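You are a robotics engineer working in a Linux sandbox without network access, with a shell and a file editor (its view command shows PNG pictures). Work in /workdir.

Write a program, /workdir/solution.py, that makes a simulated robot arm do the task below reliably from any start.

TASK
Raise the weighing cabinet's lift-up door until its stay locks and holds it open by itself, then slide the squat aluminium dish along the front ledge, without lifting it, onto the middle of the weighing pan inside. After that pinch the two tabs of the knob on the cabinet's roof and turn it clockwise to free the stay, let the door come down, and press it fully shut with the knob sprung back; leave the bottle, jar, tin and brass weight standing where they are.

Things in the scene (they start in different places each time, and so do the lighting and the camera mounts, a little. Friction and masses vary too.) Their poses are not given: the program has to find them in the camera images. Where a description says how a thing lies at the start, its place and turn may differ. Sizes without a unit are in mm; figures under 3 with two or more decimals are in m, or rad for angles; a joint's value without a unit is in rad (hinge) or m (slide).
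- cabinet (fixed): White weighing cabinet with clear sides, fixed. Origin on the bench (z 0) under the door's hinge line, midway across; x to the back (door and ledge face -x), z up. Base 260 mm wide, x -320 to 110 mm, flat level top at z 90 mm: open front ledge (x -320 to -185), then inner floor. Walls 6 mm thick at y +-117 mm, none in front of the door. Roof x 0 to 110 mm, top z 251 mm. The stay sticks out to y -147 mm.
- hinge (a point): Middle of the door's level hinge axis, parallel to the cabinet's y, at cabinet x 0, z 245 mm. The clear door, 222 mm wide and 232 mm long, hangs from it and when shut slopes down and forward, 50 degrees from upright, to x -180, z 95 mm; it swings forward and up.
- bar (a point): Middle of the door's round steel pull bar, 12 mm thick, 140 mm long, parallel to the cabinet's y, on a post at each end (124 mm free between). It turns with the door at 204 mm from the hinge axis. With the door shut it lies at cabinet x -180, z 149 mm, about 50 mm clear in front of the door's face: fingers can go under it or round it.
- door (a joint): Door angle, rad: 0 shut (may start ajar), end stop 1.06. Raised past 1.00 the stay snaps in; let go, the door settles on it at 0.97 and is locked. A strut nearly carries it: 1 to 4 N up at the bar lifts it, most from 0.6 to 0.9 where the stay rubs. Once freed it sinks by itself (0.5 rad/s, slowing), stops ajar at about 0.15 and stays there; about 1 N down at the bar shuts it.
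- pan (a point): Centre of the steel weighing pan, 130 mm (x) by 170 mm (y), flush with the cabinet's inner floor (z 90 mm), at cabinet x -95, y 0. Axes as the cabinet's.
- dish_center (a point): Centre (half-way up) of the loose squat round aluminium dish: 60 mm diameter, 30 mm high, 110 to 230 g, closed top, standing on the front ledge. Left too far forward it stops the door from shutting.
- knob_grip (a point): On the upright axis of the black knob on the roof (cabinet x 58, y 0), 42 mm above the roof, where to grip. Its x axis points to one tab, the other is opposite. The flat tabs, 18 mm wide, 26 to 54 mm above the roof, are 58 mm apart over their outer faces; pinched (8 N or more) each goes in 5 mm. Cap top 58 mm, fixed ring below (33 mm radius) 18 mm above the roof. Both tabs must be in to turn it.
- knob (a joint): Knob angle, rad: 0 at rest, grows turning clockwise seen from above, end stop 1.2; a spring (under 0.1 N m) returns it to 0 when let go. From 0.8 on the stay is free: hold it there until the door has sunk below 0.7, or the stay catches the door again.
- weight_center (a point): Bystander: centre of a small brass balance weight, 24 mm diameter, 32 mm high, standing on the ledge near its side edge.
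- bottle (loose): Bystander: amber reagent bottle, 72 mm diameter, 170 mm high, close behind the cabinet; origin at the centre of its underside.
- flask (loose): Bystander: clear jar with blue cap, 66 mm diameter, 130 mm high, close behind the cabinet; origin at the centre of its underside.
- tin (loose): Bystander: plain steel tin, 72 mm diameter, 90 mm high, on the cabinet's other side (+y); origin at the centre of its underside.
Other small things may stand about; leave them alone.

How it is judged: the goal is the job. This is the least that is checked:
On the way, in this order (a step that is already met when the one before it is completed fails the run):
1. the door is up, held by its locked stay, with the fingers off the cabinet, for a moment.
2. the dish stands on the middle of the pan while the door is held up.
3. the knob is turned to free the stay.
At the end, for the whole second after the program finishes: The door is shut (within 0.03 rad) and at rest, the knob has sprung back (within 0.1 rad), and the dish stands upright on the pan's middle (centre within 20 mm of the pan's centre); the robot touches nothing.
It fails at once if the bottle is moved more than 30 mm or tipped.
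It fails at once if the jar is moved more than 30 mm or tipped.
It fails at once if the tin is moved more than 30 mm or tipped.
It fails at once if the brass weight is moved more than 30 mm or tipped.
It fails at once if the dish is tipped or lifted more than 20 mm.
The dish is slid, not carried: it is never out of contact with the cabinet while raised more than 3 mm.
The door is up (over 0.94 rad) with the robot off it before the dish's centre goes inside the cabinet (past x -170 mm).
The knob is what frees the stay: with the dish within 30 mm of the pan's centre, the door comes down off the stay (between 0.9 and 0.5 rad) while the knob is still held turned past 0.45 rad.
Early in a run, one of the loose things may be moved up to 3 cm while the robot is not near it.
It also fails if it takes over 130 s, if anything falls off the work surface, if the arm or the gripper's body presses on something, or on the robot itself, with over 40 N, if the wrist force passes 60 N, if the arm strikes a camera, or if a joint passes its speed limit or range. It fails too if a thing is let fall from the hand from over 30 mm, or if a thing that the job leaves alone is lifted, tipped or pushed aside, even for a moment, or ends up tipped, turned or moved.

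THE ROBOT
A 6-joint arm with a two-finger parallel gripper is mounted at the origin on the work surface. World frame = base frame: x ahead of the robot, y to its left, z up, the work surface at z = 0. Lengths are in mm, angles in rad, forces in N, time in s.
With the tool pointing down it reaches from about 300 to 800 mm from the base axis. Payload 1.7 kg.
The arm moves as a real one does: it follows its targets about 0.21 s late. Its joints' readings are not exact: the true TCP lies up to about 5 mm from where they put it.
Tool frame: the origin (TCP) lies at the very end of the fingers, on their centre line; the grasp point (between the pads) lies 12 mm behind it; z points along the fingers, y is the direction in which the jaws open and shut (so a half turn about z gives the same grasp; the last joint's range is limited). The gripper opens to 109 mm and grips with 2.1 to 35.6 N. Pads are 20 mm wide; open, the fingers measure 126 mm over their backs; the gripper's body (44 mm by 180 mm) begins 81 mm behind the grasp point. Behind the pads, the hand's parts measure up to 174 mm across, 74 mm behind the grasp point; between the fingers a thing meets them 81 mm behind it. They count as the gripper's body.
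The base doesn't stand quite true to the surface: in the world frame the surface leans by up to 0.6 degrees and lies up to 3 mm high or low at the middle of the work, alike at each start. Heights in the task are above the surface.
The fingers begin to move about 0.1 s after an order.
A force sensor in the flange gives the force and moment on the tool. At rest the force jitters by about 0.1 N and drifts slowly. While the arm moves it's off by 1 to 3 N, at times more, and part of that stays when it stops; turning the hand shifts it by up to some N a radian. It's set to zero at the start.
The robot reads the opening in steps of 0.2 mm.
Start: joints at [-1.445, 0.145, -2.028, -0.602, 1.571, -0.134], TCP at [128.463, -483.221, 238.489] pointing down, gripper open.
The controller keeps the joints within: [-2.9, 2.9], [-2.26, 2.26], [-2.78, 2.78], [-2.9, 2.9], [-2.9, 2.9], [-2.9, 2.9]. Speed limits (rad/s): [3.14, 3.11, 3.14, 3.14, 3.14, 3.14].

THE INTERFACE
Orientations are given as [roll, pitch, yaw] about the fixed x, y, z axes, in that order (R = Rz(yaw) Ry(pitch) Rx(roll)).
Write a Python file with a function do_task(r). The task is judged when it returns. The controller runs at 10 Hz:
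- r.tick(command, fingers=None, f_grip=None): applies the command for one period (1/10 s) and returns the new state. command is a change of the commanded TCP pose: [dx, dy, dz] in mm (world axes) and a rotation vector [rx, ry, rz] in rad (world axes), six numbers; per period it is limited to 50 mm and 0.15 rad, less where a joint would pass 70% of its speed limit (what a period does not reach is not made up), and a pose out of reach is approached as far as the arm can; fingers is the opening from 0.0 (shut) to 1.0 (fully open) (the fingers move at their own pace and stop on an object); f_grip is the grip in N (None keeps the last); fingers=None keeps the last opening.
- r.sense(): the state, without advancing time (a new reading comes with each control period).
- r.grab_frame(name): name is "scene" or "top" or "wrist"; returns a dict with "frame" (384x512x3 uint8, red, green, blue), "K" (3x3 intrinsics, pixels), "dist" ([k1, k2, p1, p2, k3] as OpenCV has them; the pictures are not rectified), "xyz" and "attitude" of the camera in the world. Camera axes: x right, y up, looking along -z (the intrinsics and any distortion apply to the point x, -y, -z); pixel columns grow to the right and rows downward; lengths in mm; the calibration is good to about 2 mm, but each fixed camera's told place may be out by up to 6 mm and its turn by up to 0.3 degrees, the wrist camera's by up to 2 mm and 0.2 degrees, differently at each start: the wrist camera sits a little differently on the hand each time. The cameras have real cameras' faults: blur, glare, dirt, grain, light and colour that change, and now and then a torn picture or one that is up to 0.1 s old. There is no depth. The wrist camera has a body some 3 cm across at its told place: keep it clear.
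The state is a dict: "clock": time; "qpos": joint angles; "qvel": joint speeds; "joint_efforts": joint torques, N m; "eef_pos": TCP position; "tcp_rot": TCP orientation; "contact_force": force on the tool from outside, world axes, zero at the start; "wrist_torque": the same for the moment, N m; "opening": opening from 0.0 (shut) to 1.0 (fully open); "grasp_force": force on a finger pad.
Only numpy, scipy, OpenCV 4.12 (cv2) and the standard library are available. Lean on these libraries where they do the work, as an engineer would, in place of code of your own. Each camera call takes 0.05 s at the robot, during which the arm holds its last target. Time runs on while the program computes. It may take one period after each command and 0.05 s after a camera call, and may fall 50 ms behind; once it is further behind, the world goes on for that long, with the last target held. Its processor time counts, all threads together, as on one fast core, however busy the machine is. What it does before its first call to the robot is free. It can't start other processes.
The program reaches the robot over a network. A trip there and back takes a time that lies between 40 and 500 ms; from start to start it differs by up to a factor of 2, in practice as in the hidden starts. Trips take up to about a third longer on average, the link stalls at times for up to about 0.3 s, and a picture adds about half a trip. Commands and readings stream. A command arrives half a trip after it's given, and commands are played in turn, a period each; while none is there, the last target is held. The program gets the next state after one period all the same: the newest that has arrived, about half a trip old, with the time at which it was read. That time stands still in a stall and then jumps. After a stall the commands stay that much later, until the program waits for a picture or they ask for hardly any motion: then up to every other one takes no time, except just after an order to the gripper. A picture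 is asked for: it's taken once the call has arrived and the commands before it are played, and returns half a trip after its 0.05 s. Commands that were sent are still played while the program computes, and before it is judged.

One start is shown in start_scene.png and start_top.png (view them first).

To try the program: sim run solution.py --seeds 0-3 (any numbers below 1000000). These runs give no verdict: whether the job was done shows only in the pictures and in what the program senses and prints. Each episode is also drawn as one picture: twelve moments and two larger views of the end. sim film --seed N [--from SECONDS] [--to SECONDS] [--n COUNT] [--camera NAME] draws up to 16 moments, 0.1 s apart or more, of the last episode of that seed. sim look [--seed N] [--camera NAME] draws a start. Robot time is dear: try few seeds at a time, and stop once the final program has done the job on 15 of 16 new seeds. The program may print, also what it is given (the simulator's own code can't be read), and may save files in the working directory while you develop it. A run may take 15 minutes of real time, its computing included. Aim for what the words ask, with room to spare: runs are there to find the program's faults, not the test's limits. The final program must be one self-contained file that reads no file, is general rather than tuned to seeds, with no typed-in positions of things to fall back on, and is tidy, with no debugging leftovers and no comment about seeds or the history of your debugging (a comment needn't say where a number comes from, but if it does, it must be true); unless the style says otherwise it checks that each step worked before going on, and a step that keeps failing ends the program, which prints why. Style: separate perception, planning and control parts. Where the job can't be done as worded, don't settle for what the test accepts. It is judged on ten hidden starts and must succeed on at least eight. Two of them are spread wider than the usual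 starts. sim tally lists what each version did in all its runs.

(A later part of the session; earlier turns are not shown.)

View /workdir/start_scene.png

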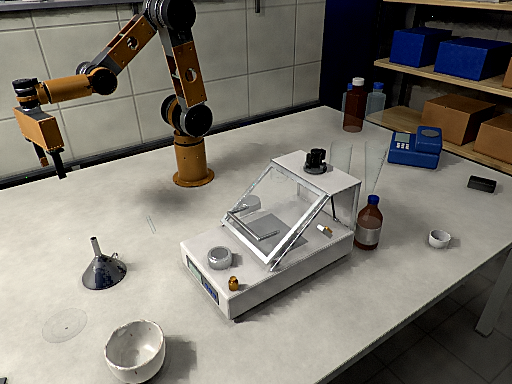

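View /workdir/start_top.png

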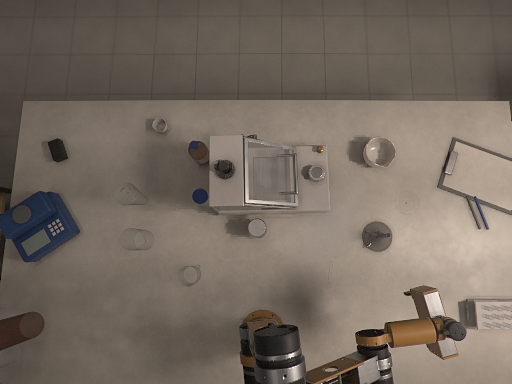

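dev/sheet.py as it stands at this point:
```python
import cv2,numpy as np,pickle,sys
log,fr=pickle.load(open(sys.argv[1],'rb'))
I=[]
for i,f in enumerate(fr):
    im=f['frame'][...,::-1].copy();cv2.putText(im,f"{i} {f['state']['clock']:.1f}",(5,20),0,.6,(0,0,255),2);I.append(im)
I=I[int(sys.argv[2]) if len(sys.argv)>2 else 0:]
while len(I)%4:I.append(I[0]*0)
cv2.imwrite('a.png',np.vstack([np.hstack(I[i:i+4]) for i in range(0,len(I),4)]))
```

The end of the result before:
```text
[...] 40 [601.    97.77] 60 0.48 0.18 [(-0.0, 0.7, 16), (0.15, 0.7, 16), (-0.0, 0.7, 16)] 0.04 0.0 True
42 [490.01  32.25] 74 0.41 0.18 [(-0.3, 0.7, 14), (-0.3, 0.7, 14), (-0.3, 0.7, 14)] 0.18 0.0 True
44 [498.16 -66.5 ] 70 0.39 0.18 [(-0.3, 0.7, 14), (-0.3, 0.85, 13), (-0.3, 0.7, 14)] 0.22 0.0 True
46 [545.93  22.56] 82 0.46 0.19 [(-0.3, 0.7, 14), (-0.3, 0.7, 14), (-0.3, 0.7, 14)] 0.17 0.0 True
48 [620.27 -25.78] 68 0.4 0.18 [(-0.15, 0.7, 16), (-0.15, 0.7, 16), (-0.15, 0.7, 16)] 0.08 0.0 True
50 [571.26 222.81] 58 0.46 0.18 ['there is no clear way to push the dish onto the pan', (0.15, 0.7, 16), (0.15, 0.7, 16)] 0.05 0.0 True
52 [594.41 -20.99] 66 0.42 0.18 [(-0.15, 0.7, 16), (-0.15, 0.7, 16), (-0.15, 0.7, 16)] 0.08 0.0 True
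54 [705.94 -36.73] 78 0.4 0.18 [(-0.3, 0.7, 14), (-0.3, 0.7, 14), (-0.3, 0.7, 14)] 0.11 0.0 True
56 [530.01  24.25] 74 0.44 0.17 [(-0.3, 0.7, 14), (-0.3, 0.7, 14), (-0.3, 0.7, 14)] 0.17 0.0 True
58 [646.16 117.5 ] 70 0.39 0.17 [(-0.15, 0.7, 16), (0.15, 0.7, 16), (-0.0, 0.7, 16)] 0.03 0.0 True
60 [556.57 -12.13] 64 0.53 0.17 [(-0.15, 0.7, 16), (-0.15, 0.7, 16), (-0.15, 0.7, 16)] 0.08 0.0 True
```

```bash
cd /workdir; sim run dev/run.py --seeds 2
```

```text
seed 2: ran (69.88 s, 2.27 s of it while the program computed)
  peaks (forces smoothed over 0.04 s; joint_speed as a share of its limit): {'wrist_N': 37.18, 'joint_speed': 0.35}
  printed:
      0.8 s  find cabinet: at (643, -69) mm, turned 57 degrees
      6.1 s  survey: door at 0.04 rad, dish at [-272.   72.] mm
     19.5 s  raise door: locked at 0.98 rad
     31.4 s  slide dish: 5.1 mm from the pan's middle
     45.5 s  free stay: door down to 0.16 rad, knob back at 0.00 rad
     58.0 s  shut door failed: the jaws do not move as told (opening 37.7 mm)
     68.3 s  shut door: door at 0.008 rad
    Done: the dish is on the pan, the door is shut and the knob is back.
    saved data/run_4758.pkl
seed 2 drawn, picture: /workdir/pics/film_3_2.png
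1 run
```

```bash
cd /workdir; cat > dev/plot.py <<'E'
import pickle,sys,numpy as np
from scipy.spatial.transform import Rotation as Rot
np.set_printoptions(precision=1,suppress=True,linewidth=170)
log,fr=pickle.load(open(sys.argv[1],'rb'))
R=Rot.from_euler('z',float(sys.argv[2]),degrees=True).as_matrix()
t0,t1=float(sys.argv[3]),float(sys.argv[4]);k=int(sys.argv[5])
P=fr[0]['state']['eef_pos']+np.cumsum([s['cmd'][:3] for s in log],0)
for i,s in list(enumerate(log))[::k]:
    if t0<=s['clock']<=t1:print(f"{s['clock']:.1f}",'p',s['eef_pos']@R,'cmd',P[i]@R,'F',s['contact_force']@R,'Tz %.2f'%s['wrist_torque'][2],'yaw %.2f'%s['tcp_rot'][2],'gap %.1f g %.1f'%(s['opening']*109,s['grasp_force']),s['fingers'] if s['fingers'] is not None else '')
E
python3 dev/plot.py data/run_4758.pkl 57 8 70 3; python3 dev/sheet.py data/run_4758.pkl 2
```

View /workdir/a.png

View /workdir/pics/film_3_2.png

```text
8.8 p [ 109.7 -578.6  214.2] cmd [ 110.1 -578.3  213.3] F [0.6 0.1 0.1] Tz -0.00 yaw -0.56 gap 109.0 g 0.0 
9.1 p [ 109.7 -578.6  214.1] cmd [ 110.1 -578.3  213.3] F [ 0.4 -0.1  0.3] Tz 0.00 yaw -0.56 gap 83.0 g 0.0 
9.4 p [ 109.7 -578.6  214.1] cmd [ 110.1 -578.3  213.3] F [ 0.8 -0.3  0.3] Tz 0.00 yaw -0.56 gap 40.1 g 0.0 
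9.7 p [ 109.7 -578.6  214.1] cmd [ 110.3 -578.8  195.5] F [0.8 0.2 0.3] Tz -0.00 yaw -0.56 gap 38.0 g 0.0 
10.0 p [ 109.7 -579.   209.8] cmd [ 110.5 -579.6  168.8] F [0.7 0.7 1.2] Tz 0.00 yaw -0.56 gap 38.0 g 0.0 
10.3 p [ 109.7 -579.4  188.2] cmd [ 110.7 -580.4  145. ] F [0.6 0.  0.3] Tz -0.01 yaw -0.56 gap 38.0 g 0.0 
10.6 p [ 109.8 -580.3  162.3] cmd [ 110.7 -580.5  142.1] F [ 0.9 -0.3  0.1] Tz -0.00 yaw -0.55 gap 38.0 g 0.0 
10.9 p [ 109.8 -580.5  144.7] cmd [ 110.7 -580.5  142.1] F [-0.   0.6  0.1] Tz -0.01 yaw -0.55 gap 38.0 g 0.0 
11.2 p [ 110.3 -580.9  143.5] cmd [ 110.7 -580.5  142.1] F [0.6 0.1 0.3] Tz -0.00 yaw -0.55 gap 31.6 g 0.0 
11.5 p [ 110.7 -580.8  143.2] cmd [ 110.7 -580.5  142.1] F [0.9 0.2 1.4] Tz -0.06 yaw -0.55 gap 11.7 g 14.0 
11.8 p [ 110.7 -580.8  143.1] cmd [ 109.9 -580.5  143.9] F [ 2.2 -0.5  1.7] Tz -0.06 yaw -0.55 gap 11.7 g 14.0 
12.1 p [ 110.7 -580.8  143.1] cmd [ 103.9 -580.6  158.6] F [ 2.5 -0.7  2. ] Tz -0.06 yaw -0.55 gap 11.7 g 14.0 
12.4 p [ 109.5 -580.7  145.4] cmd [  98.6 -580.8  175.7] F [  1.5 -10.4  -0.5] Tz -0.11 yaw -0.55 gap 11.7 g 14.0 
12.7 p [ 103.1 -580.7  161.1] cmd [  94.7 -580.9  193.2] F [-0.  -9.6 -1.2] Tz -0.02 yaw -0.55 gap 11.7 g 14.0 
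13.0 p [  97.8 -580.6  177.8] cmd [  92.4 -581.   211. ] F [-0.8 -8.8 -1.9] Tz -0.02 yaw -0.55 gap 11.7 g 14.0 
13.3 p [  93.9 -580.6  194.9] cmd [  91.6 -581.   228.8] F [-1.4 -7.5 -2.3] Tz -0.02 yaw -0.55 gap 11.7 g 14.0 
13.6 p [  91.4 -580.5  212.2] cmd [  92.4 -581.   246.7] F [-5.6 -6.1 -3.2] Tz -0.02 yaw -0.55 gap 11.7 g 14.0 
13.9 p [  90.3 -580.5  228.7] cmd [  94.8 -581.   264.5] F [-6.9 -4.5 -2.7] Tz -0.02 yaw -0.55 gap 11.7 g 14.0 
14.2 p [  90.5 -580.3  246.5] cmd [  98.7 -580.9  281.9] F [-1.5 -2.4 -1.6] Tz -0.03 yaw -0.55 gap 11.7 g 14.0 
14.5 p [  92.6 -580.3  266.5] cmd [ 104.1 -580.8  299. ] F [-8.2  4.6 -0.5] Tz -0.06 yaw -0.55 gap 11.7 g 14.0 
14.8 p [  96.  -580.1  284.3] cmd [ 111.1 -580.6  315.5] F [-12.3   8.3   1. ] Tz -0.08 yaw -0.55 gap 11.7 g 14.0 
15.1 p [ 100.8 -579.9  301.4] cmd [ 119.4 -580.4  331.4] F [-15.4  13.2   3.3] Tz -0.11 yaw -0.55 gap 11.7 g 14.0 
15.4 p [ 107.1 -579.8  318.1] cmd [ 127.9 -580.2  344.8] F [-19.3  16.7   6.8] Tz -0.13 yaw -0.55 gap 11.7 g 14.0 
15.7 p [ 114.6 -579.6  334.1] cmd [ 129.  -580.2  346.5] F [-21.6  22.4  10.9] Tz -0.18 yaw -0.56 gap 11.7 g 14.0 
16.0 p [ 121.2 -579.7  345.7] cmd [ 129.  -580.2  346.5] F [-22.5  23.4  12.5] Tz -0.18 yaw -0.56 gap 11.7 g 14.0 
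16.3 p [ 122.1 -579.8  347. ] cmd [ 123.  -580.3  337.4] F [-21.7  22.6  12.2] Tz -0.18 yaw -0.56 gap 11.7 g 14.0 
16.6 p [ 122.1 -579.8  347.1] cmd [ 120.1 -580.4  332.8] F [-21.7  21.   13.3] Tz -0.17 yaw -0.56 gap 11.7 g 14.0 0.44036697247706424
16.8 p [ 119.3 -579.8  342.4] cmd [ 120.1 -580.4  332.8] F [-23.4  19.1  13.3] Tz -0.19 yaw -0.55 gap 11.7 g 14.0 
17.2 p [ 120.8 -580.2  336.7] cmd [ 120.1 -580.4  332.8] F [ 0.5  0.7 -0.2] Tz -0.01 yaw -0.55 gap 46.2 g 0.0 
17.5 p [ 120.8 -580.4  334. ] cmd [ 120.1 -580.4  356.1] F [ 0.6  0.3 -0.1] Tz -0.01 yaw -0.55 gap 47.9 g 0.0 
17.8 p [ 120.3 -580.3  336.4] cmd [ 120.1 -580.4  391.1] F [ 0.2  0.7 -0.7] Tz -0.01 yaw -0.55 gap 47.9 g 0.0 
18.1 p [ 120.  -581.6  365. ] cmd [ 120.1 -580.4  402.8] F [0.9 0.6 0.1] Tz -0.01 yaw -0.55 gap 47.9 g 0.0 1.0
18.4 p [ 120.  -581.7  394.9] cmd [ 120.1 -580.4  402.8] F [ 0.6 -0.7 -0. ] Tz -0.01 yaw -0.55 gap 47.9 g 0.0 
18.7 p [ 119.8 -580.7  402.6] cmd [ 120.1 -580.4  402.8] F [ 0.7 -0.1 -0.1] Tz -0.01 yaw -0.55 gap 88.3 g 0.0 
19.7 p [ 119.5 -580.7  403.6] cmd [ 120.1 -580.4  402.8] F [ 0.9  0.5 -0.4] Tz -0.01 yaw -0.55 gap 109.0 g 0.0 0.3669724770642202
20.0 p [ 119.5 -580.7  403.6] cmd [ 100.6 -580.2  399.2] F [ 1.   0.6 -0.6] Tz -0.01 yaw -0.55 gap 109.0 g 0.0 
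20.3 p [ 115.  -581.1  404.9] cmd [  71.4 -579.8  393.7] F [ 2.2  0.7 -0.3] Tz -0.01 yaw -0.50 gap 68.6 g 0.0 
20.6 p [  90.8 -579.9  399.9] cmd [  42.2 -579.4  388.3] F [ 1.2  0.6 -1.3] Tz -0.01 yaw -0.29 gap 40.2 g 0.0 
20.9 p [  61.7 -579.6  394.5] cmd [  13.2 -578.6  381.5] F [-0.2  0.5 -0. ] Tz 0.00 yaw -0.03 gap 39.9 g 0.0 
21.1 p [  34.1 -579.3  389.4] cmd [  -8.5 -560.1  331. ] F [0.2 2.  0.1] Tz -0.00 yaw 0.22 gap 39.9 g 0.0 
21.5 p [   5.9 -575.2  371.5] cmd [ -27.1 -534.1  261.8] F [1.2 0.9 0.9] Tz -0.00 yaw 0.47 gap 39.9 g 0.0 
21.8 p [ -13.  -556.3  318.7] cmd [ -45.7 -508.2  192.6] F [-0.7  1.2  1.2] Tz -0.00 yaw 0.60 gap 39.9 g 0.0 
22.1 p [ -32.7 -529.7  251.2] cmd [ -51.9 -499.5  169.5] F [ 1.  -0.3  2. ] Tz -0.00 yaw 0.73 gap 39.9 g 0.0 
22.4 p [ -51.2 -508.   189.6] cmd [ -51.9 -499.5  169.5] F [0.  0.4 0.3] Tz -0.01 yaw 0.84 gap 39.9 g 0.0 
23.7 p [ -52.3 -499.8  170.3] cmd [ -47.  -500.3  161.3] F [0.3 2.2 1.3] Tz -0.02 yaw 0.86 gap 39.9 g 0.0 
24.0 p [ -51.7 -498.9  168.9] cmd [ -32.3 -502.7  136.8] F [-0.3  1.9  1.1] Tz -0.02 yaw 0.86 gap 39.9 g 0.0 
24.2 p [ -45.  -500.4  155.4] cmd [ -27.7 -503.7  112.7] F [-0.2  2.2  1.3] Tz -0.02 yaw 0.85 gap 39.9 g 0.0 
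24.6 p [ -32.3 -502.3  130.5] cmd [ -22.3 -504.6  109.4] F [0.  1.3 1.6] Tz -0.02 yaw 0.85 gap 39.9 g 0.0 
24.9 p [ -28.2 -503.3  111.5] cmd [  -6.5 -507.8  109.3] F [-0.1  2.   0.8] Tz -0.02 yaw 0.84 gap 39.9 g 0.0 
25.2 p [ -17.8 -505.9  110.8] cmd [   8.8 -513.4  108.9] F [0.4 1.9 0.1] Tz -0.02 yaw 0.85 gap 39.9 g 0.0 
25.5 p [  -2.  -510.   110.1] cmd [  24.  -519.1  108.5] F [-1.4  3.3  1.1] Tz -0.02 yaw 0.85 gap 40.1 g 0.2 
25.8 p [  12.  -515.   109.6] cmd [  39.2 -524.8  108.1] F [-0.8  1.8  1.7] Tz -0.01 yaw 0.85 gap 40.1 g 0.3 
26.1 p [  28.  -519.9  108.6] cmd [  54.4 -530.4  107.7] F [-1.2  2.7  1.7] Tz -0.01 yaw 0.85 gap 40.1 g 0.4 
26.3 p [  41.9 -525.1  108.2] cmd [  69.6 -536.1  107.4] F [-0.8  2.6  0.4] Tz -0.00 yaw 0.85 gap 40.1 g 0.4 
26.6 p [  57.2 -531.7  108.3] cmd [  84.8 -541.8  107. ] F [-0.7  2.4  0.5] Tz -0.02 yaw 0.85 gap 40.1 g 0.4 
27.0 p [  73.7 -538.1  108.1] cmd [ 100.1 -547.5  106.6] F [-1.7  2.9 -0.2] Tz -0.01 yaw 0.85 gap 40.1 g 0.4 
27.3 p [  88.8 -543.9  107.8] cmd [ 115.3 -553.2  106.2] F [-0.7  2.7  0.4] Tz -0.01 yaw 0.85 gap 40.1 g 0.4 
27.6 p [ 103.2 -549.3  107.4] cmd [ 130.5 -558.8  105.8] F [-1.8  2.4  0.9] Tz -0.01 yaw 0.85 gap 40.1 g 0.5 
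27.9 p [ 118.4 -554.9  107. ] cmd [ 145.7 -564.5  105.6] F [-1.4  3.1  1. ] Tz -0.00 yaw 0.85 gap 40.1 g 0.4 
28.2 p [ 134.  -560.7  106.5] cmd [ 160.9 -570.3  105.3] F [-1.3  2.7  1.2] Tz -0.01 yaw 0.85 gap 40.1 g 0.5 
28.5 p [ 148.9 -566.3  106.4] cmd [ 171.1 -574.1  105.2] F [-0.6  1.8  1.3] Tz 0.00 yaw 0.85 gap 40.1 g 0.5 
28.8 p [ 164.4 -572.   106. ] cmd [ 145.2 -568.1  118.2] F [-0.5  2.8  1.4] Tz -0.01 yaw 0.85 gap 40.1 g 0.4 
29.1 p [ 167.6 -573.1  106.9] cmd [ 102.6 -552.6  123. ] F [-0.1  1.6 -0.1] Tz -0.02 yaw 0.85 gap 40.1 g 0.0 
29.4 p [ 135.2 -567.   121.3] cmd [  59.7 -536.4  126.3] F [0.2 0.1 1.5] Tz -0.03 yaw 0.86 gap 39.9 g 0.0 
29.6 p [  95.1 -552.9  125.7] cmd [  16.8 -520.2  129.6] F [0.1 1.5 1.6] Tz -0.01 yaw 0.86 gap 39.9 g 0.0 
30.0 p [  49.6 -536.2  129.4] cmd [ -24.5 -505.2  136.3] F [-1.3  2.5  0.7] Tz -0.02 yaw 0.86 gap 39.9 g 0.0 
30.3 p [   6.7 -519.6  132.3] cmd [ -50.3 -500.3  164.9] F [-0.   2.   0.5] Tz -0.02 yaw 0.86 gap 39.9 g 0.0 
30.6 p [ -29.1 -505.1  143.1] cmd [ -53.3 -499.9  169.1] F [ 0.3  1.6 -0.6] Tz -0.01 yaw 0.85 gap 39.9 g 0.0 
30.9 p [ -50.1 -501.8  166.9] cmd [ -53.3 -499.9  169.1] F [-0.1  2.   0.3] Tz -0.02 yaw 0.85 gap 39.9 g 0.0 
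32.1 p [ -53.6 -500.2  169.9] cmd [ -46.9 -508.1  192. ] F [ 0.7  2.2 -0.1] Tz -0.01 yaw 0.85 gap 39.9 g 0.0 
32.4 p [ -54.2 -500.   171.8] cmd [ -27.7 -532.8  260.9] F [ 0.2  2.7 -0.4] Tz 0.00 yaw 0.83 gap 66.1 g 0.0 
32.7 p [ -43.  -514.5  212.8] cmd [  -8.5 -557.4  329.8] F [-0.5  2.9  0.3] Tz -0.01 yaw 0.76 gap 107.7 g 0.0 
33.0 p [ -24.6 -541.7  284.1] cmd [  16.6 -575.   379.6] F [-0.5  2.4  0.2] Tz -0.01 yaw 0.64 gap 109.0 g 0.0 
33.3 p [  -5.5 -564.8  352.2] cmd [  56.  -575.5  382.4] F [ 1.8  2.8 -1. ] Tz -0.00 yaw 0.53 gap 109.0 g 0.0 
33.6 p [  27.9 -575.4  384.5] cmd [  96.  -575.4  383.3] F [ 0.8  2.5 -0.3] Tz -0.02 yaw 0.31 gap 109.0 g 0.0 
33.9 p [  63.5 -575.7  387.9] cmd [ 136.  -575.2  384.2] F [-0.9  1.7 -0.7] Tz -0.01 yaw 0.08 gap 109.0 g 0.0 
34.2 p [ 104.6 -575.7  389.1] cmd [ 185.1 -575.1  378.9] F [ 1.8 -0.1 -0.3] Tz -0.01 yaw -0.19 gap 109.0 g 0.0 
34.5 p [ 136.9 -575.7  389.8] cmd [ 256.8 -575.1  358.1] F [ 0.4  0.5 -0.7] Tz -0.01 yaw -0.40 gap 109.0 g 0.0 
34.8 p [ 202.2 -574.4  377. ] cmd [ 329.3 -575.2  336.6] F [0.2 0.3 0.4] Tz -0.01 yaw -0.56 gap 109.0 g 0.0 
35.1 p [ 275.3 -574.9  355.9] cmd [ 353.5 -575.2  329.5] F [ 0.4  1.  -1.2] Tz -0.01 yaw -0.57 gap 109.0 g 0.0 
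35.4 p [ 336.1 -575.2  336.9] cmd [ 353.5 -575.2  329.5] F [1.2 1.8 0.4] Tz -0.00 yaw -0.57 gap 109.0 g 0.0 
36.3 p [ 353.1 -575.5  330.4] cmd [ 353.6 -575.1  327.3] F [ 0.5  0.5 -0.1] Tz -0.01 yaw -0.57 gap 109.0 g 0.0 
36.6 p [ 353.1 -575.5  330.4] cmd [ 353.7 -574.1  306.1] F [ 0.5  0.5 -0.1] Tz -0.01 yaw -0.57 gap 96.8 g 0.0 
36.9 p [ 353.8 -576.2  324.1] cmd [ 353.6 -573.   283.7] F [0.2 0.1 0.2] Tz -0.01 yaw -0.56 gap 85.0 g 0.0 
37.2 p [ 353.4 -574.3  300.2] cmd [ 353.6 -572.8  280.9] F [-0.1  0.4 -0.3] Tz -0.01 yaw -0.56 gap 85.0 g 0.0 
37.5 p [ 353.2 -573.1  283.5] cmd [ 353.6 -572.8  280.9] F [ 0.7 -0.   0.1] Tz -0.00 yaw -0.56 gap 85.0 g 0.0 
37.8 p [ 353.3 -573.2  282.2] cmd [ 353.6 -572.8  280.9] F [0.7 0.  0.9] Tz -0.00 yaw -0.56 gap 77.6 g 0.0 
38.1 p [ 352.7 -573.5  282.5] cmd [ 353.6 -572.8  280.9] F [-8.   9.4 13.8] Tz -0.05 yaw -0.56 gap 46.3 g 30.1 
38.4 p [ 352.7 -573.5  282.4] cmd [ 353.6 -572.8  280.9] F [-8.   9.1 13.1] Tz -0.05 yaw -0.56 gap 46.3 g 30.1 
38.7 p [ 352.7 -573.5  282.5] cmd [ 353.4 -572.8  280.9] F [-8.1  9.4 13.1] Tz -0.05 yaw -0.56 gap 46.3 g 30.1 
39.0 p [ 352.7 -573.5  282.4] cmd [ 353.4 -572.8  280.9] F [-6.9  9.4 12.8] Tz 0.04 yaw -0.61 gap 46.3 g 30.1 
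39.3 p [ 352.9 -573.5  282.5] cmd [ 353.4 -572.8  280.9] F [-3.8  7.8 10.6] Tz 0.06 yaw -0.78 gap 46.2 g 30.1 
39.6 p [ 353.1 -573.5  282.5] cmd [ 353.4 -572.8  280.9] F [-0.9  5.1  8.6] Tz 0.07 yaw -0.98 gap 46.2 g 30.1 
39.9 p [ 353.4 -573.5  282.6] cmd [ 353.4 -572.8  280.9] F [ 1.5 -0.6  4.6] Tz 0.10 yaw -1.17 gap 46.2 g 30.0 
40.2 p [ 353.6 -573.6  282.7] cmd [ 353.4 -572.8  280.9] F [ 3.9 -6.3  0.9] Tz 0.12 yaw -1.37 gap 46.0 g 30.0 
40.5 p [ 353.7 -573.8  282.7] cmd [ 353.4 -572.8  280.9] F [ 5.6 -7.1  1.5] Tz 0.14 yaw -1.55 gap 46.0 g 30.0 
40.8 p [ 353.7 -573.9  282.7] cmd [ 353.4 -572.8  280.9] F [ 6.4 -8.3  1.7] Tz 0.12 yaw -1.60 gap 46.0 g 30.0 
41.1 p [ 353.7 -573.9  282.7] cmd [ 353.4 -572.8  280.9] F [ 6.1 -8.6  1.6] Tz 0.13 yaw -1.60 gap 46.0 g 30.0 
41.9 p [ 353.7 -573.9  282.7] cmd [ 353.4 -572.8  280.9] F [ 6.2 -8.5  1.5] Tz 0.13 yaw -1.60 gap 46.0 g 30.0 
42.2 p [ 353.7 -573.9  282.6] cmd [ 353.4 -572.8  280.9] F [ 5.5 -8.5  2. ] Tz 0.12 yaw -1.59 gap 46.0 g 30.0 
42.5 p [ 353.6 -573.8  282.6] cmd [ 353.4 -572.8  280.9] F [ 1.3 -0.5  5.3] Tz 0.09 yaw -1.42 gap 46.2 g 30.0 
42.8 p [ 353.5 -573.8  282.5] cmd [ 353.4 -572.8  280.9] F [-5.5  9.5  8.6] Tz 0.05 yaw -1.18 gap 46.2 g 30.1 
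43.1 p [ 353.2 -573.8  282.5] cmd [ 353.4 -572.8  280.9] F [-11.6  16.9  13.5] Tz 0.00 yaw -0.91 gap 46.3 g 30.1 
43.5 p [ 353.  -573.8  282.4] cmd [ 353.4 -572.8  280.9] F [-13.5  20.6  14.4] Tz -0.01 yaw -0.67 gap 46.3 g 30.1 
43.8 p [ 353.6 -573.5  282. ] cmd [ 353.4 -572.8  280.9] F [1.3 0.5 0.4] Tz 0.00 yaw -0.57 gap 69.6 g 0.0 
44.0 p [ 353.7 -573.4  282. ] cmd [ 353.5 -573.1  285.2] F [0.6 0.1 0. ] Tz -0.00 yaw -0.56 gap 75.0 g 0.0 
44.4 p [ 353.7 -573.2  281.9] cmd [ 353.7 -574.8  318.5] F [1.  0.1 0.2] Tz -0.01 yaw -0.56 gap 87.1 g 0.0 
44.6 p [ 353.5 -572.8  292.4] cmd [ 353.8 -575.3  329.7] F [ 0.   0.8 -1.3] Tz -0.01 yaw -0.56 gap 108.9 g 0.0 
44.9 p [ 354.4 -575.   322.5] cmd [ 353.8 -575.3  329.7] F [-0.3  0.4 -0.5] Tz -0.00 yaw -0.56 gap 109.0 g 0.0 
45.8 p [ 353.4 -575.6  330.5] cmd [ 329.1 -575.7  329.7] F [ 0.6  0.4 -0.7] Tz -0.00 yaw -0.57 gap 109.0 g 0.0 
46.1 p [ 349.4 -576.2  332.3] cmd [ 255.  -576.7  329.7] F [0.8 0.6 0. ] Tz -0.01 yaw -0.57 gap 109.0 g 0.0 
46.4 p [ 305.  -576.2  330.7] cmd [ 181.  -577.7  329.7] F [0.8 1.9 0.2] Tz -0.01 yaw -0.57 gap 109.0 g 0.0 
46.7 p [ 233.1 -577.5  331.7] cmd [ 113.6 -578.6  323. ] F [-0.  -0.1  0.1] Tz -0.01 yaw -0.57 gap 109.0 g 0.0 
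47.0 p [ 157.3 -578.5  331.7] cmd [ 102.4 -578.7  260.1] F [ 1.1 -1.3  0.3] Tz -0.01 yaw -0.56 gap 109.0 g 0.0 
47.3 p [ 108.5 -579.6  311.8] cmd [ 102.4 -578.7  235.5] F [0.7 0.1 0.1] Tz -0.01 yaw -0.56 gap 109.0 g 0.0 
47.6 p [ 101.6 -578.8  256. ] cmd [ 102.4 -578.7  235.5] F [-0.2  1.1  0.5] Tz -0.01 yaw -0.56 gap 109.0 g 0.0 
49.1 p [ 101.8 -579.   236.3] cmd [ 102.4 -578.7  235.5] F [0.7 0.1 0.2] Tz -0.01 yaw -0.56 gap 109.0 g 0.0 
49.4 p [ 102.  -579.   236.3] cmd [ 102.4 -578.7  235.5] F [ 0.8  0.3 -0. ] Tz -0.01 yaw -0.56 gap 96.8 g 0.0 
49.7 p [ 102.1 -579.   236.3] cmd [ 102.4 -578.7  235.5] F [0.9 0.2 0.1] Tz -0.00 yaw -0.56 gap 50.3 g 0.0 
50.0 p [ 102.1 -579.   236.3] cmd [ 102.5 -578.7  227. ] F [0.7 0.3 0.1] Tz 0.00 yaw -0.56 gap 38.0 g 0.0 
50.2 p [ 102.1 -579.2  236. ] cmd [ 102.9 -578.8  201.7] F [0.4 0.1 0.1] Tz -0.00 yaw -0.56 gap 38.0 g 0.0 
50.5 p [ 102.2 -579.2  221.7] cmd [ 103.3 -578.8  176.3] F [1.  0.6 0.4] Tz -0.01 yaw -0.56 gap 38.0 g 0.0 
50.9 p [ 102.7 -579.1  195.5] cmd [ 103.5 -578.9  159.4] F [ 1.3 -0.   0.1] Tz -0.00 yaw -0.56 gap 38.0 g 0.0 
51.2 p [ 103.  -579.   170.3] cmd [ 103.5 -578.9  159.4] F [0.7 0.5 0. ] Tz -0.01 yaw -0.56 gap 38.0 g 0.0 
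51.4 p [ 103.2 -579.1  161.1] cmd [ 103.5 -578.9  159.4] F [0.8 0.1 0.5] Tz -0.00 yaw -0.56 gap 38.0 g 0.0 
51.8 p [ 103.2 -579.3  160.6] cmd [ 103.5 -578.9  159.4] F [0.7 0.3 0.6] Tz -0.01 yaw -0.56 gap 15.9 g 0.0 
52.1 p [ 102.5 -579.2  160.3] cmd [ 103.5 -578.9  159.4] F [-1.2 -2.4 -0.7] Tz 0.02 yaw -0.56 gap 11.9 g 8.0 
52.4 p [ 102.6 -579.2  160.3] cmd [ 105.4 -578.9  154.6] F [-3.6 -2.7 -1.4] Tz 0.02 yaw -0.56 gap 11.9 g 8.0 
52.7 p [ 102.8 -579.2  159.8] cmd [ 111.6 -578.9  140.5] F [-3.2 -0.2 -1.2] Tz 0.02 yaw -0.56 gap 11.9 g 8.0 
52.9 p [ 105.8 -579.2  151.9] cmd [ 117.9 -578.9  128.3] F [-4.7 -1.  -1.2] Tz 0.01 yaw -0.56 gap 11.9 g 8.0 
53.3 p [ 112.4 -579.2  137.2] cmd [ 118.8 -578.9  126.8] F [-4.8 -1.3 -2. ] Tz 0.03 yaw -0.56 gap 11.9 g 8.0 
53.6 p [ 114.9 -580.7  130.5] cmd [ 118.8 -578.9  126.8] F [-15.2   8.4  12.7] Tz -0.06 yaw -0.56 gap 11.9 g 8.0 
53.9 p [ 115.2 -581.2  129.9] cmd [ 116.3 -578.9  131.3] F [-15.2   8.6  13.3] Tz -0.06 yaw -0.56 gap 12.3 g 8.0 
54.1 p [ 115.2 -581.2  129.9] cmd [ 116.3 -578.9  131.3] F [-15.2   8.9  13.8] Tz -0.06 yaw -0.56 gap 12.3 g 8.0 
54.4 p [ 115.8 -579.8  129.2] cmd [ 116.3 -578.9  131.3] F [-12.   -1.7   0.8] Tz -0.04 yaw -0.56 gap 32.1 g 4.4 
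54.8 p [ 114.6 -579.8  130.2] cmd [ 116.3 -578.9  131.3] F [-15.2  -0.1   1.4] Tz -0.02 yaw -0.56 gap 37.7 g 5.7 
55.1 p [ 114.6 -579.8  130.2] cmd [ 116.3 -578.9  131.3] F [-15.3   0.2   1.1] Tz -0.02 yaw -0.56 gap 37.7 g 5.7 
55.4 p [ 114.6 -579.8  130.2] cmd [ 116.3 -578.9  131.3] F [-15.3   0.    1.3] Tz -0.02 yaw -0.56 gap 37.7 g 5.7 
55.7 p [ 114.6 -579.8  130.2] cmd [ 116.3 -578.9  131.3] F [-15.3  -0.3   1.3] Tz -0.02 yaw -0.56 gap 37.7 g 5.7 
55.9 p [ 114.6 -579.8  130.2] cmd [ 116.3 -578.9  131.3] F [-15.4   0.1   1.4] Tz -0.01 yaw -0.56 gap 37.7 g 5.7 
56.2 p [ 114.6 -579.8  130.2] cmd [ 116.3 -578.9  131.3] F [-15.2  -0.1   1.1] Tz -0.02 yaw -0.56 gap 37.7 g 5.7 
56.5 p [ 114.6 -579.8  130.2] cmd [ 116.3 -578.9  131.3] F [-15.2  -0.1   1.3] Tz -0.02 yaw -0.56 gap 37.7 g 5.7 
56.9 p [ 114.6 -579.8  130.2] cmd [ 116.3 -578.9  131.3] F [-15.3   0.    1.2] Tz -0.02 yaw -0.56 gap 37.7 g 5.7 
57.1 p [ 114.6 -579.8  130.2] cmd [ 116.3 -578.9  131.3] F [-15.4  -0.    1.1] Tz -0.02 yaw -0.56 gap 37.7 g 5.7 
57.5 p [ 114.6 -579.8  130.2] cmd [ 116.3 -578.9  131.3] F [-15.2  -0.    1.3] Tz -0.02 yaw -0.56 gap 37.7 g 5.7 
57.8 p [ 114.6 -579.8  130.2] cmd [ 116.3 -578.9  131.3] F [-15.4   0.    1.5] Tz -0.02 yaw -0.56 gap 37.7 g 5.7 
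58.0 p [ 114.6 -579.8  130.2] cmd [ 116.3 -578.9  131.3] F [-15.5   0.    1.2] Tz -0.02 yaw -0.56 gap 37.7 g 5.7 
58.4 p [ 114.6 -579.8  130.2] cmd [ 109.9 -578.5  181.4] F [-15.2   0.2   1.3] Tz -0.02 yaw -0.56 gap 37.7 g 5.7 
58.7 p [ 116.1 -576.2  137.3] cmd [ 103.5 -578.1  231.4] F [ 3.   1.  -1.3] Tz -0.00 yaw -0.56 gap 47.1 g 0.0 
59.0 p [ 111.2 -577.3  194.8] cmd [ 103.5 -578.1  231.4] F [ 1.2  1.8 -0.8] Tz -0.01 yaw -0.56 gap 47.9 g 0.0 
59.9 p [ 103.2 -578.3  232. ] cmd [ 106.9 -578.2  229.3] F [ 0.7  0.3 -0.2] Tz -0.01 yaw -0.56 gap 47.9 g 0.0 
60.2 p [ 103.1 -578.4  232.2] cmd [ 113.8 -578.3  208.1] F [ 0.9  0.5 -0.5] Tz -0.01 yaw -0.56 gap 47.9 g 0.0 
60.5 p [ 108.5 -580.5  226.6] cmd [ 113.8 -578.3  208.1] F [1.9 0.5 1.3] Tz -0.01 yaw -0.56 gap 47.9 g 0.0 
61.3 p [ 113.5 -578.6  209. ] cmd [ 113.8 -578.3  208.1] F [0.5 0.4 0. ] Tz -0.01 yaw -0.56 gap 47.9 g 0.0 0.3486238532110092
61.6 p [ 113.4 -578.6  208.9] cmd [ 113.8 -578.3  208.1] F [0.4 0.2 0.1] Tz -0.00 yaw -0.56 gap 47.5 g 0.0 
61.9 p [ 113.5 -578.6  208.9] cmd [ 113.6 -578.4  199.2] F [0.4 0.3 0.1] Tz -0.01 yaw -0.56 gap 38.0 g 0.0 
62.2 p [ 113.5 -578.8  208.3] cmd [ 112.9 -578.4  172.4] F [0.3 0.1 0.2] Tz -0.00 yaw -0.56 gap 38.0 g 0.0 
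62.5 p [ 113.5 -578.6  191.4] cmd [ 112.3 -578.5  145.7] F [1.  0.7 0.2] Tz -0.01 yaw -0.56 gap 38.0 g 0.0 
62.8 p [ 113.5 -578.6  165.2] cmd [ 112.1 -578.5  136.8] F [ 1.3 -0.1 -0. ] Tz -0.01 yaw -0.56 gap 38.0 g 0.0 
63.1 p [ 112.6 -578.4  142.5] cmd [ 112.1 -578.5  136.8] F [ 0.8 -0.1  1. ] Tz -0.01 yaw -0.56 gap 38.0 g 0.0 0.0
63.4 p [ 111.8 -579.   138.4] cmd [ 112.1 -578.5  136.8] F [0.8 0.  0.1] Tz 0.00 yaw -0.56 gap 38.0 g 0.0 
63.7 p [ 113.9 -579.   138.3] cmd [ 112.1 -578.5  136.8] F [13.9  7.5  7.2] Tz 0.08 yaw -0.56 gap 11.9 g 8.0 
64.0 p [ 113.8 -579.   138.3] cmd [ 112.1 -578.5  136.8] F [13.8  7.6  7.4] Tz 0.08 yaw -0.56 gap 11.9 g 8.0 
64.3 p [ 113.8 -579.   138.3] cmd [ 116.  -578.6  129.5] F [13.9  7.5  7.4] Tz 0.08 yaw -0.56 gap 11.9 g 8.0 
64.6 p [ 114.2 -579.1  137.6] cmd [ 118.  -578.6  125.8] F [14.1 12.1 11.6] Tz 0.09 yaw -0.56 gap 11.9 g 8.0 
64.9 p [ 114.6 -581.9  132.8] cmd [ 118.  -578.6  125.8] F [ 1.3  5.6 14.8] Tz 0.03 yaw -0.56 gap 11.9 g 8.0 
65.2 p [ 114.7 -582.5  131.1] cmd [ 116.4 -578.6  128.8] F [-0.6  5.2 14.7] Tz 0.02 yaw -0.56 gap 11.9 g 8.0 
65.5 p [ 114.7 -582.5  131.1] cmd [ 115.5 -578.6  130.2] F [-0.6  5.4 14.9] Tz 0.02 yaw -0.56 gap 11.9 g 8.0 0.44036697247706424
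65.8 p [ 114.5 -580.4  129.3] cmd [ 115.5 -578.6  130.2] F [ 0.6  0.4 -0.2] Tz -0.00 yaw -0.56 gap 20.4 g 0.0 
66.1 p [ 110.8 -579.7  129.8] cmd [ 115.5 -578.6  130.2] F [-14.6   2.2   1.1] Tz 0.03 yaw -0.56 gap 44.1 g 5.7 
66.4 p [ 110.7 -579.7  129.8] cmd [ 115.5 -578.6  153.6] F [-14.7   1.7   1.3] Tz 0.04 yaw -0.56 gap 44.1 g 5.8 
66.7 p [ 111.2 -578.3  132.1] cmd [ 115.5 -578.6  188.6] F [-7.4 -2.7  0.9] Tz -0.08 yaw -0.56 gap 47.5 g 3.1 
67.0 p [ 113.3 -578.2  160.7] cmd [ 115.5 -578.6  200.2] F [ 1.3  0.3 -0.2] Tz -0.02 yaw -0.56 gap 47.9 g 0.0 1.0
67.3 p [ 113.7 -578.6  192. ] cmd [ 115.5 -578.6  200.2] F [ 0.7 -0.3 -0.4] Tz -0.01 yaw -0.56 gap 47.9 g 0.0 
67.6 p [ 114.9 -578.6  199.7] cmd [ 115.5 -578.6  200.2] F [ 0.1  0.3 -0.3] Tz -0.01 yaw -0.56 gap 85.8 g 0.0
```

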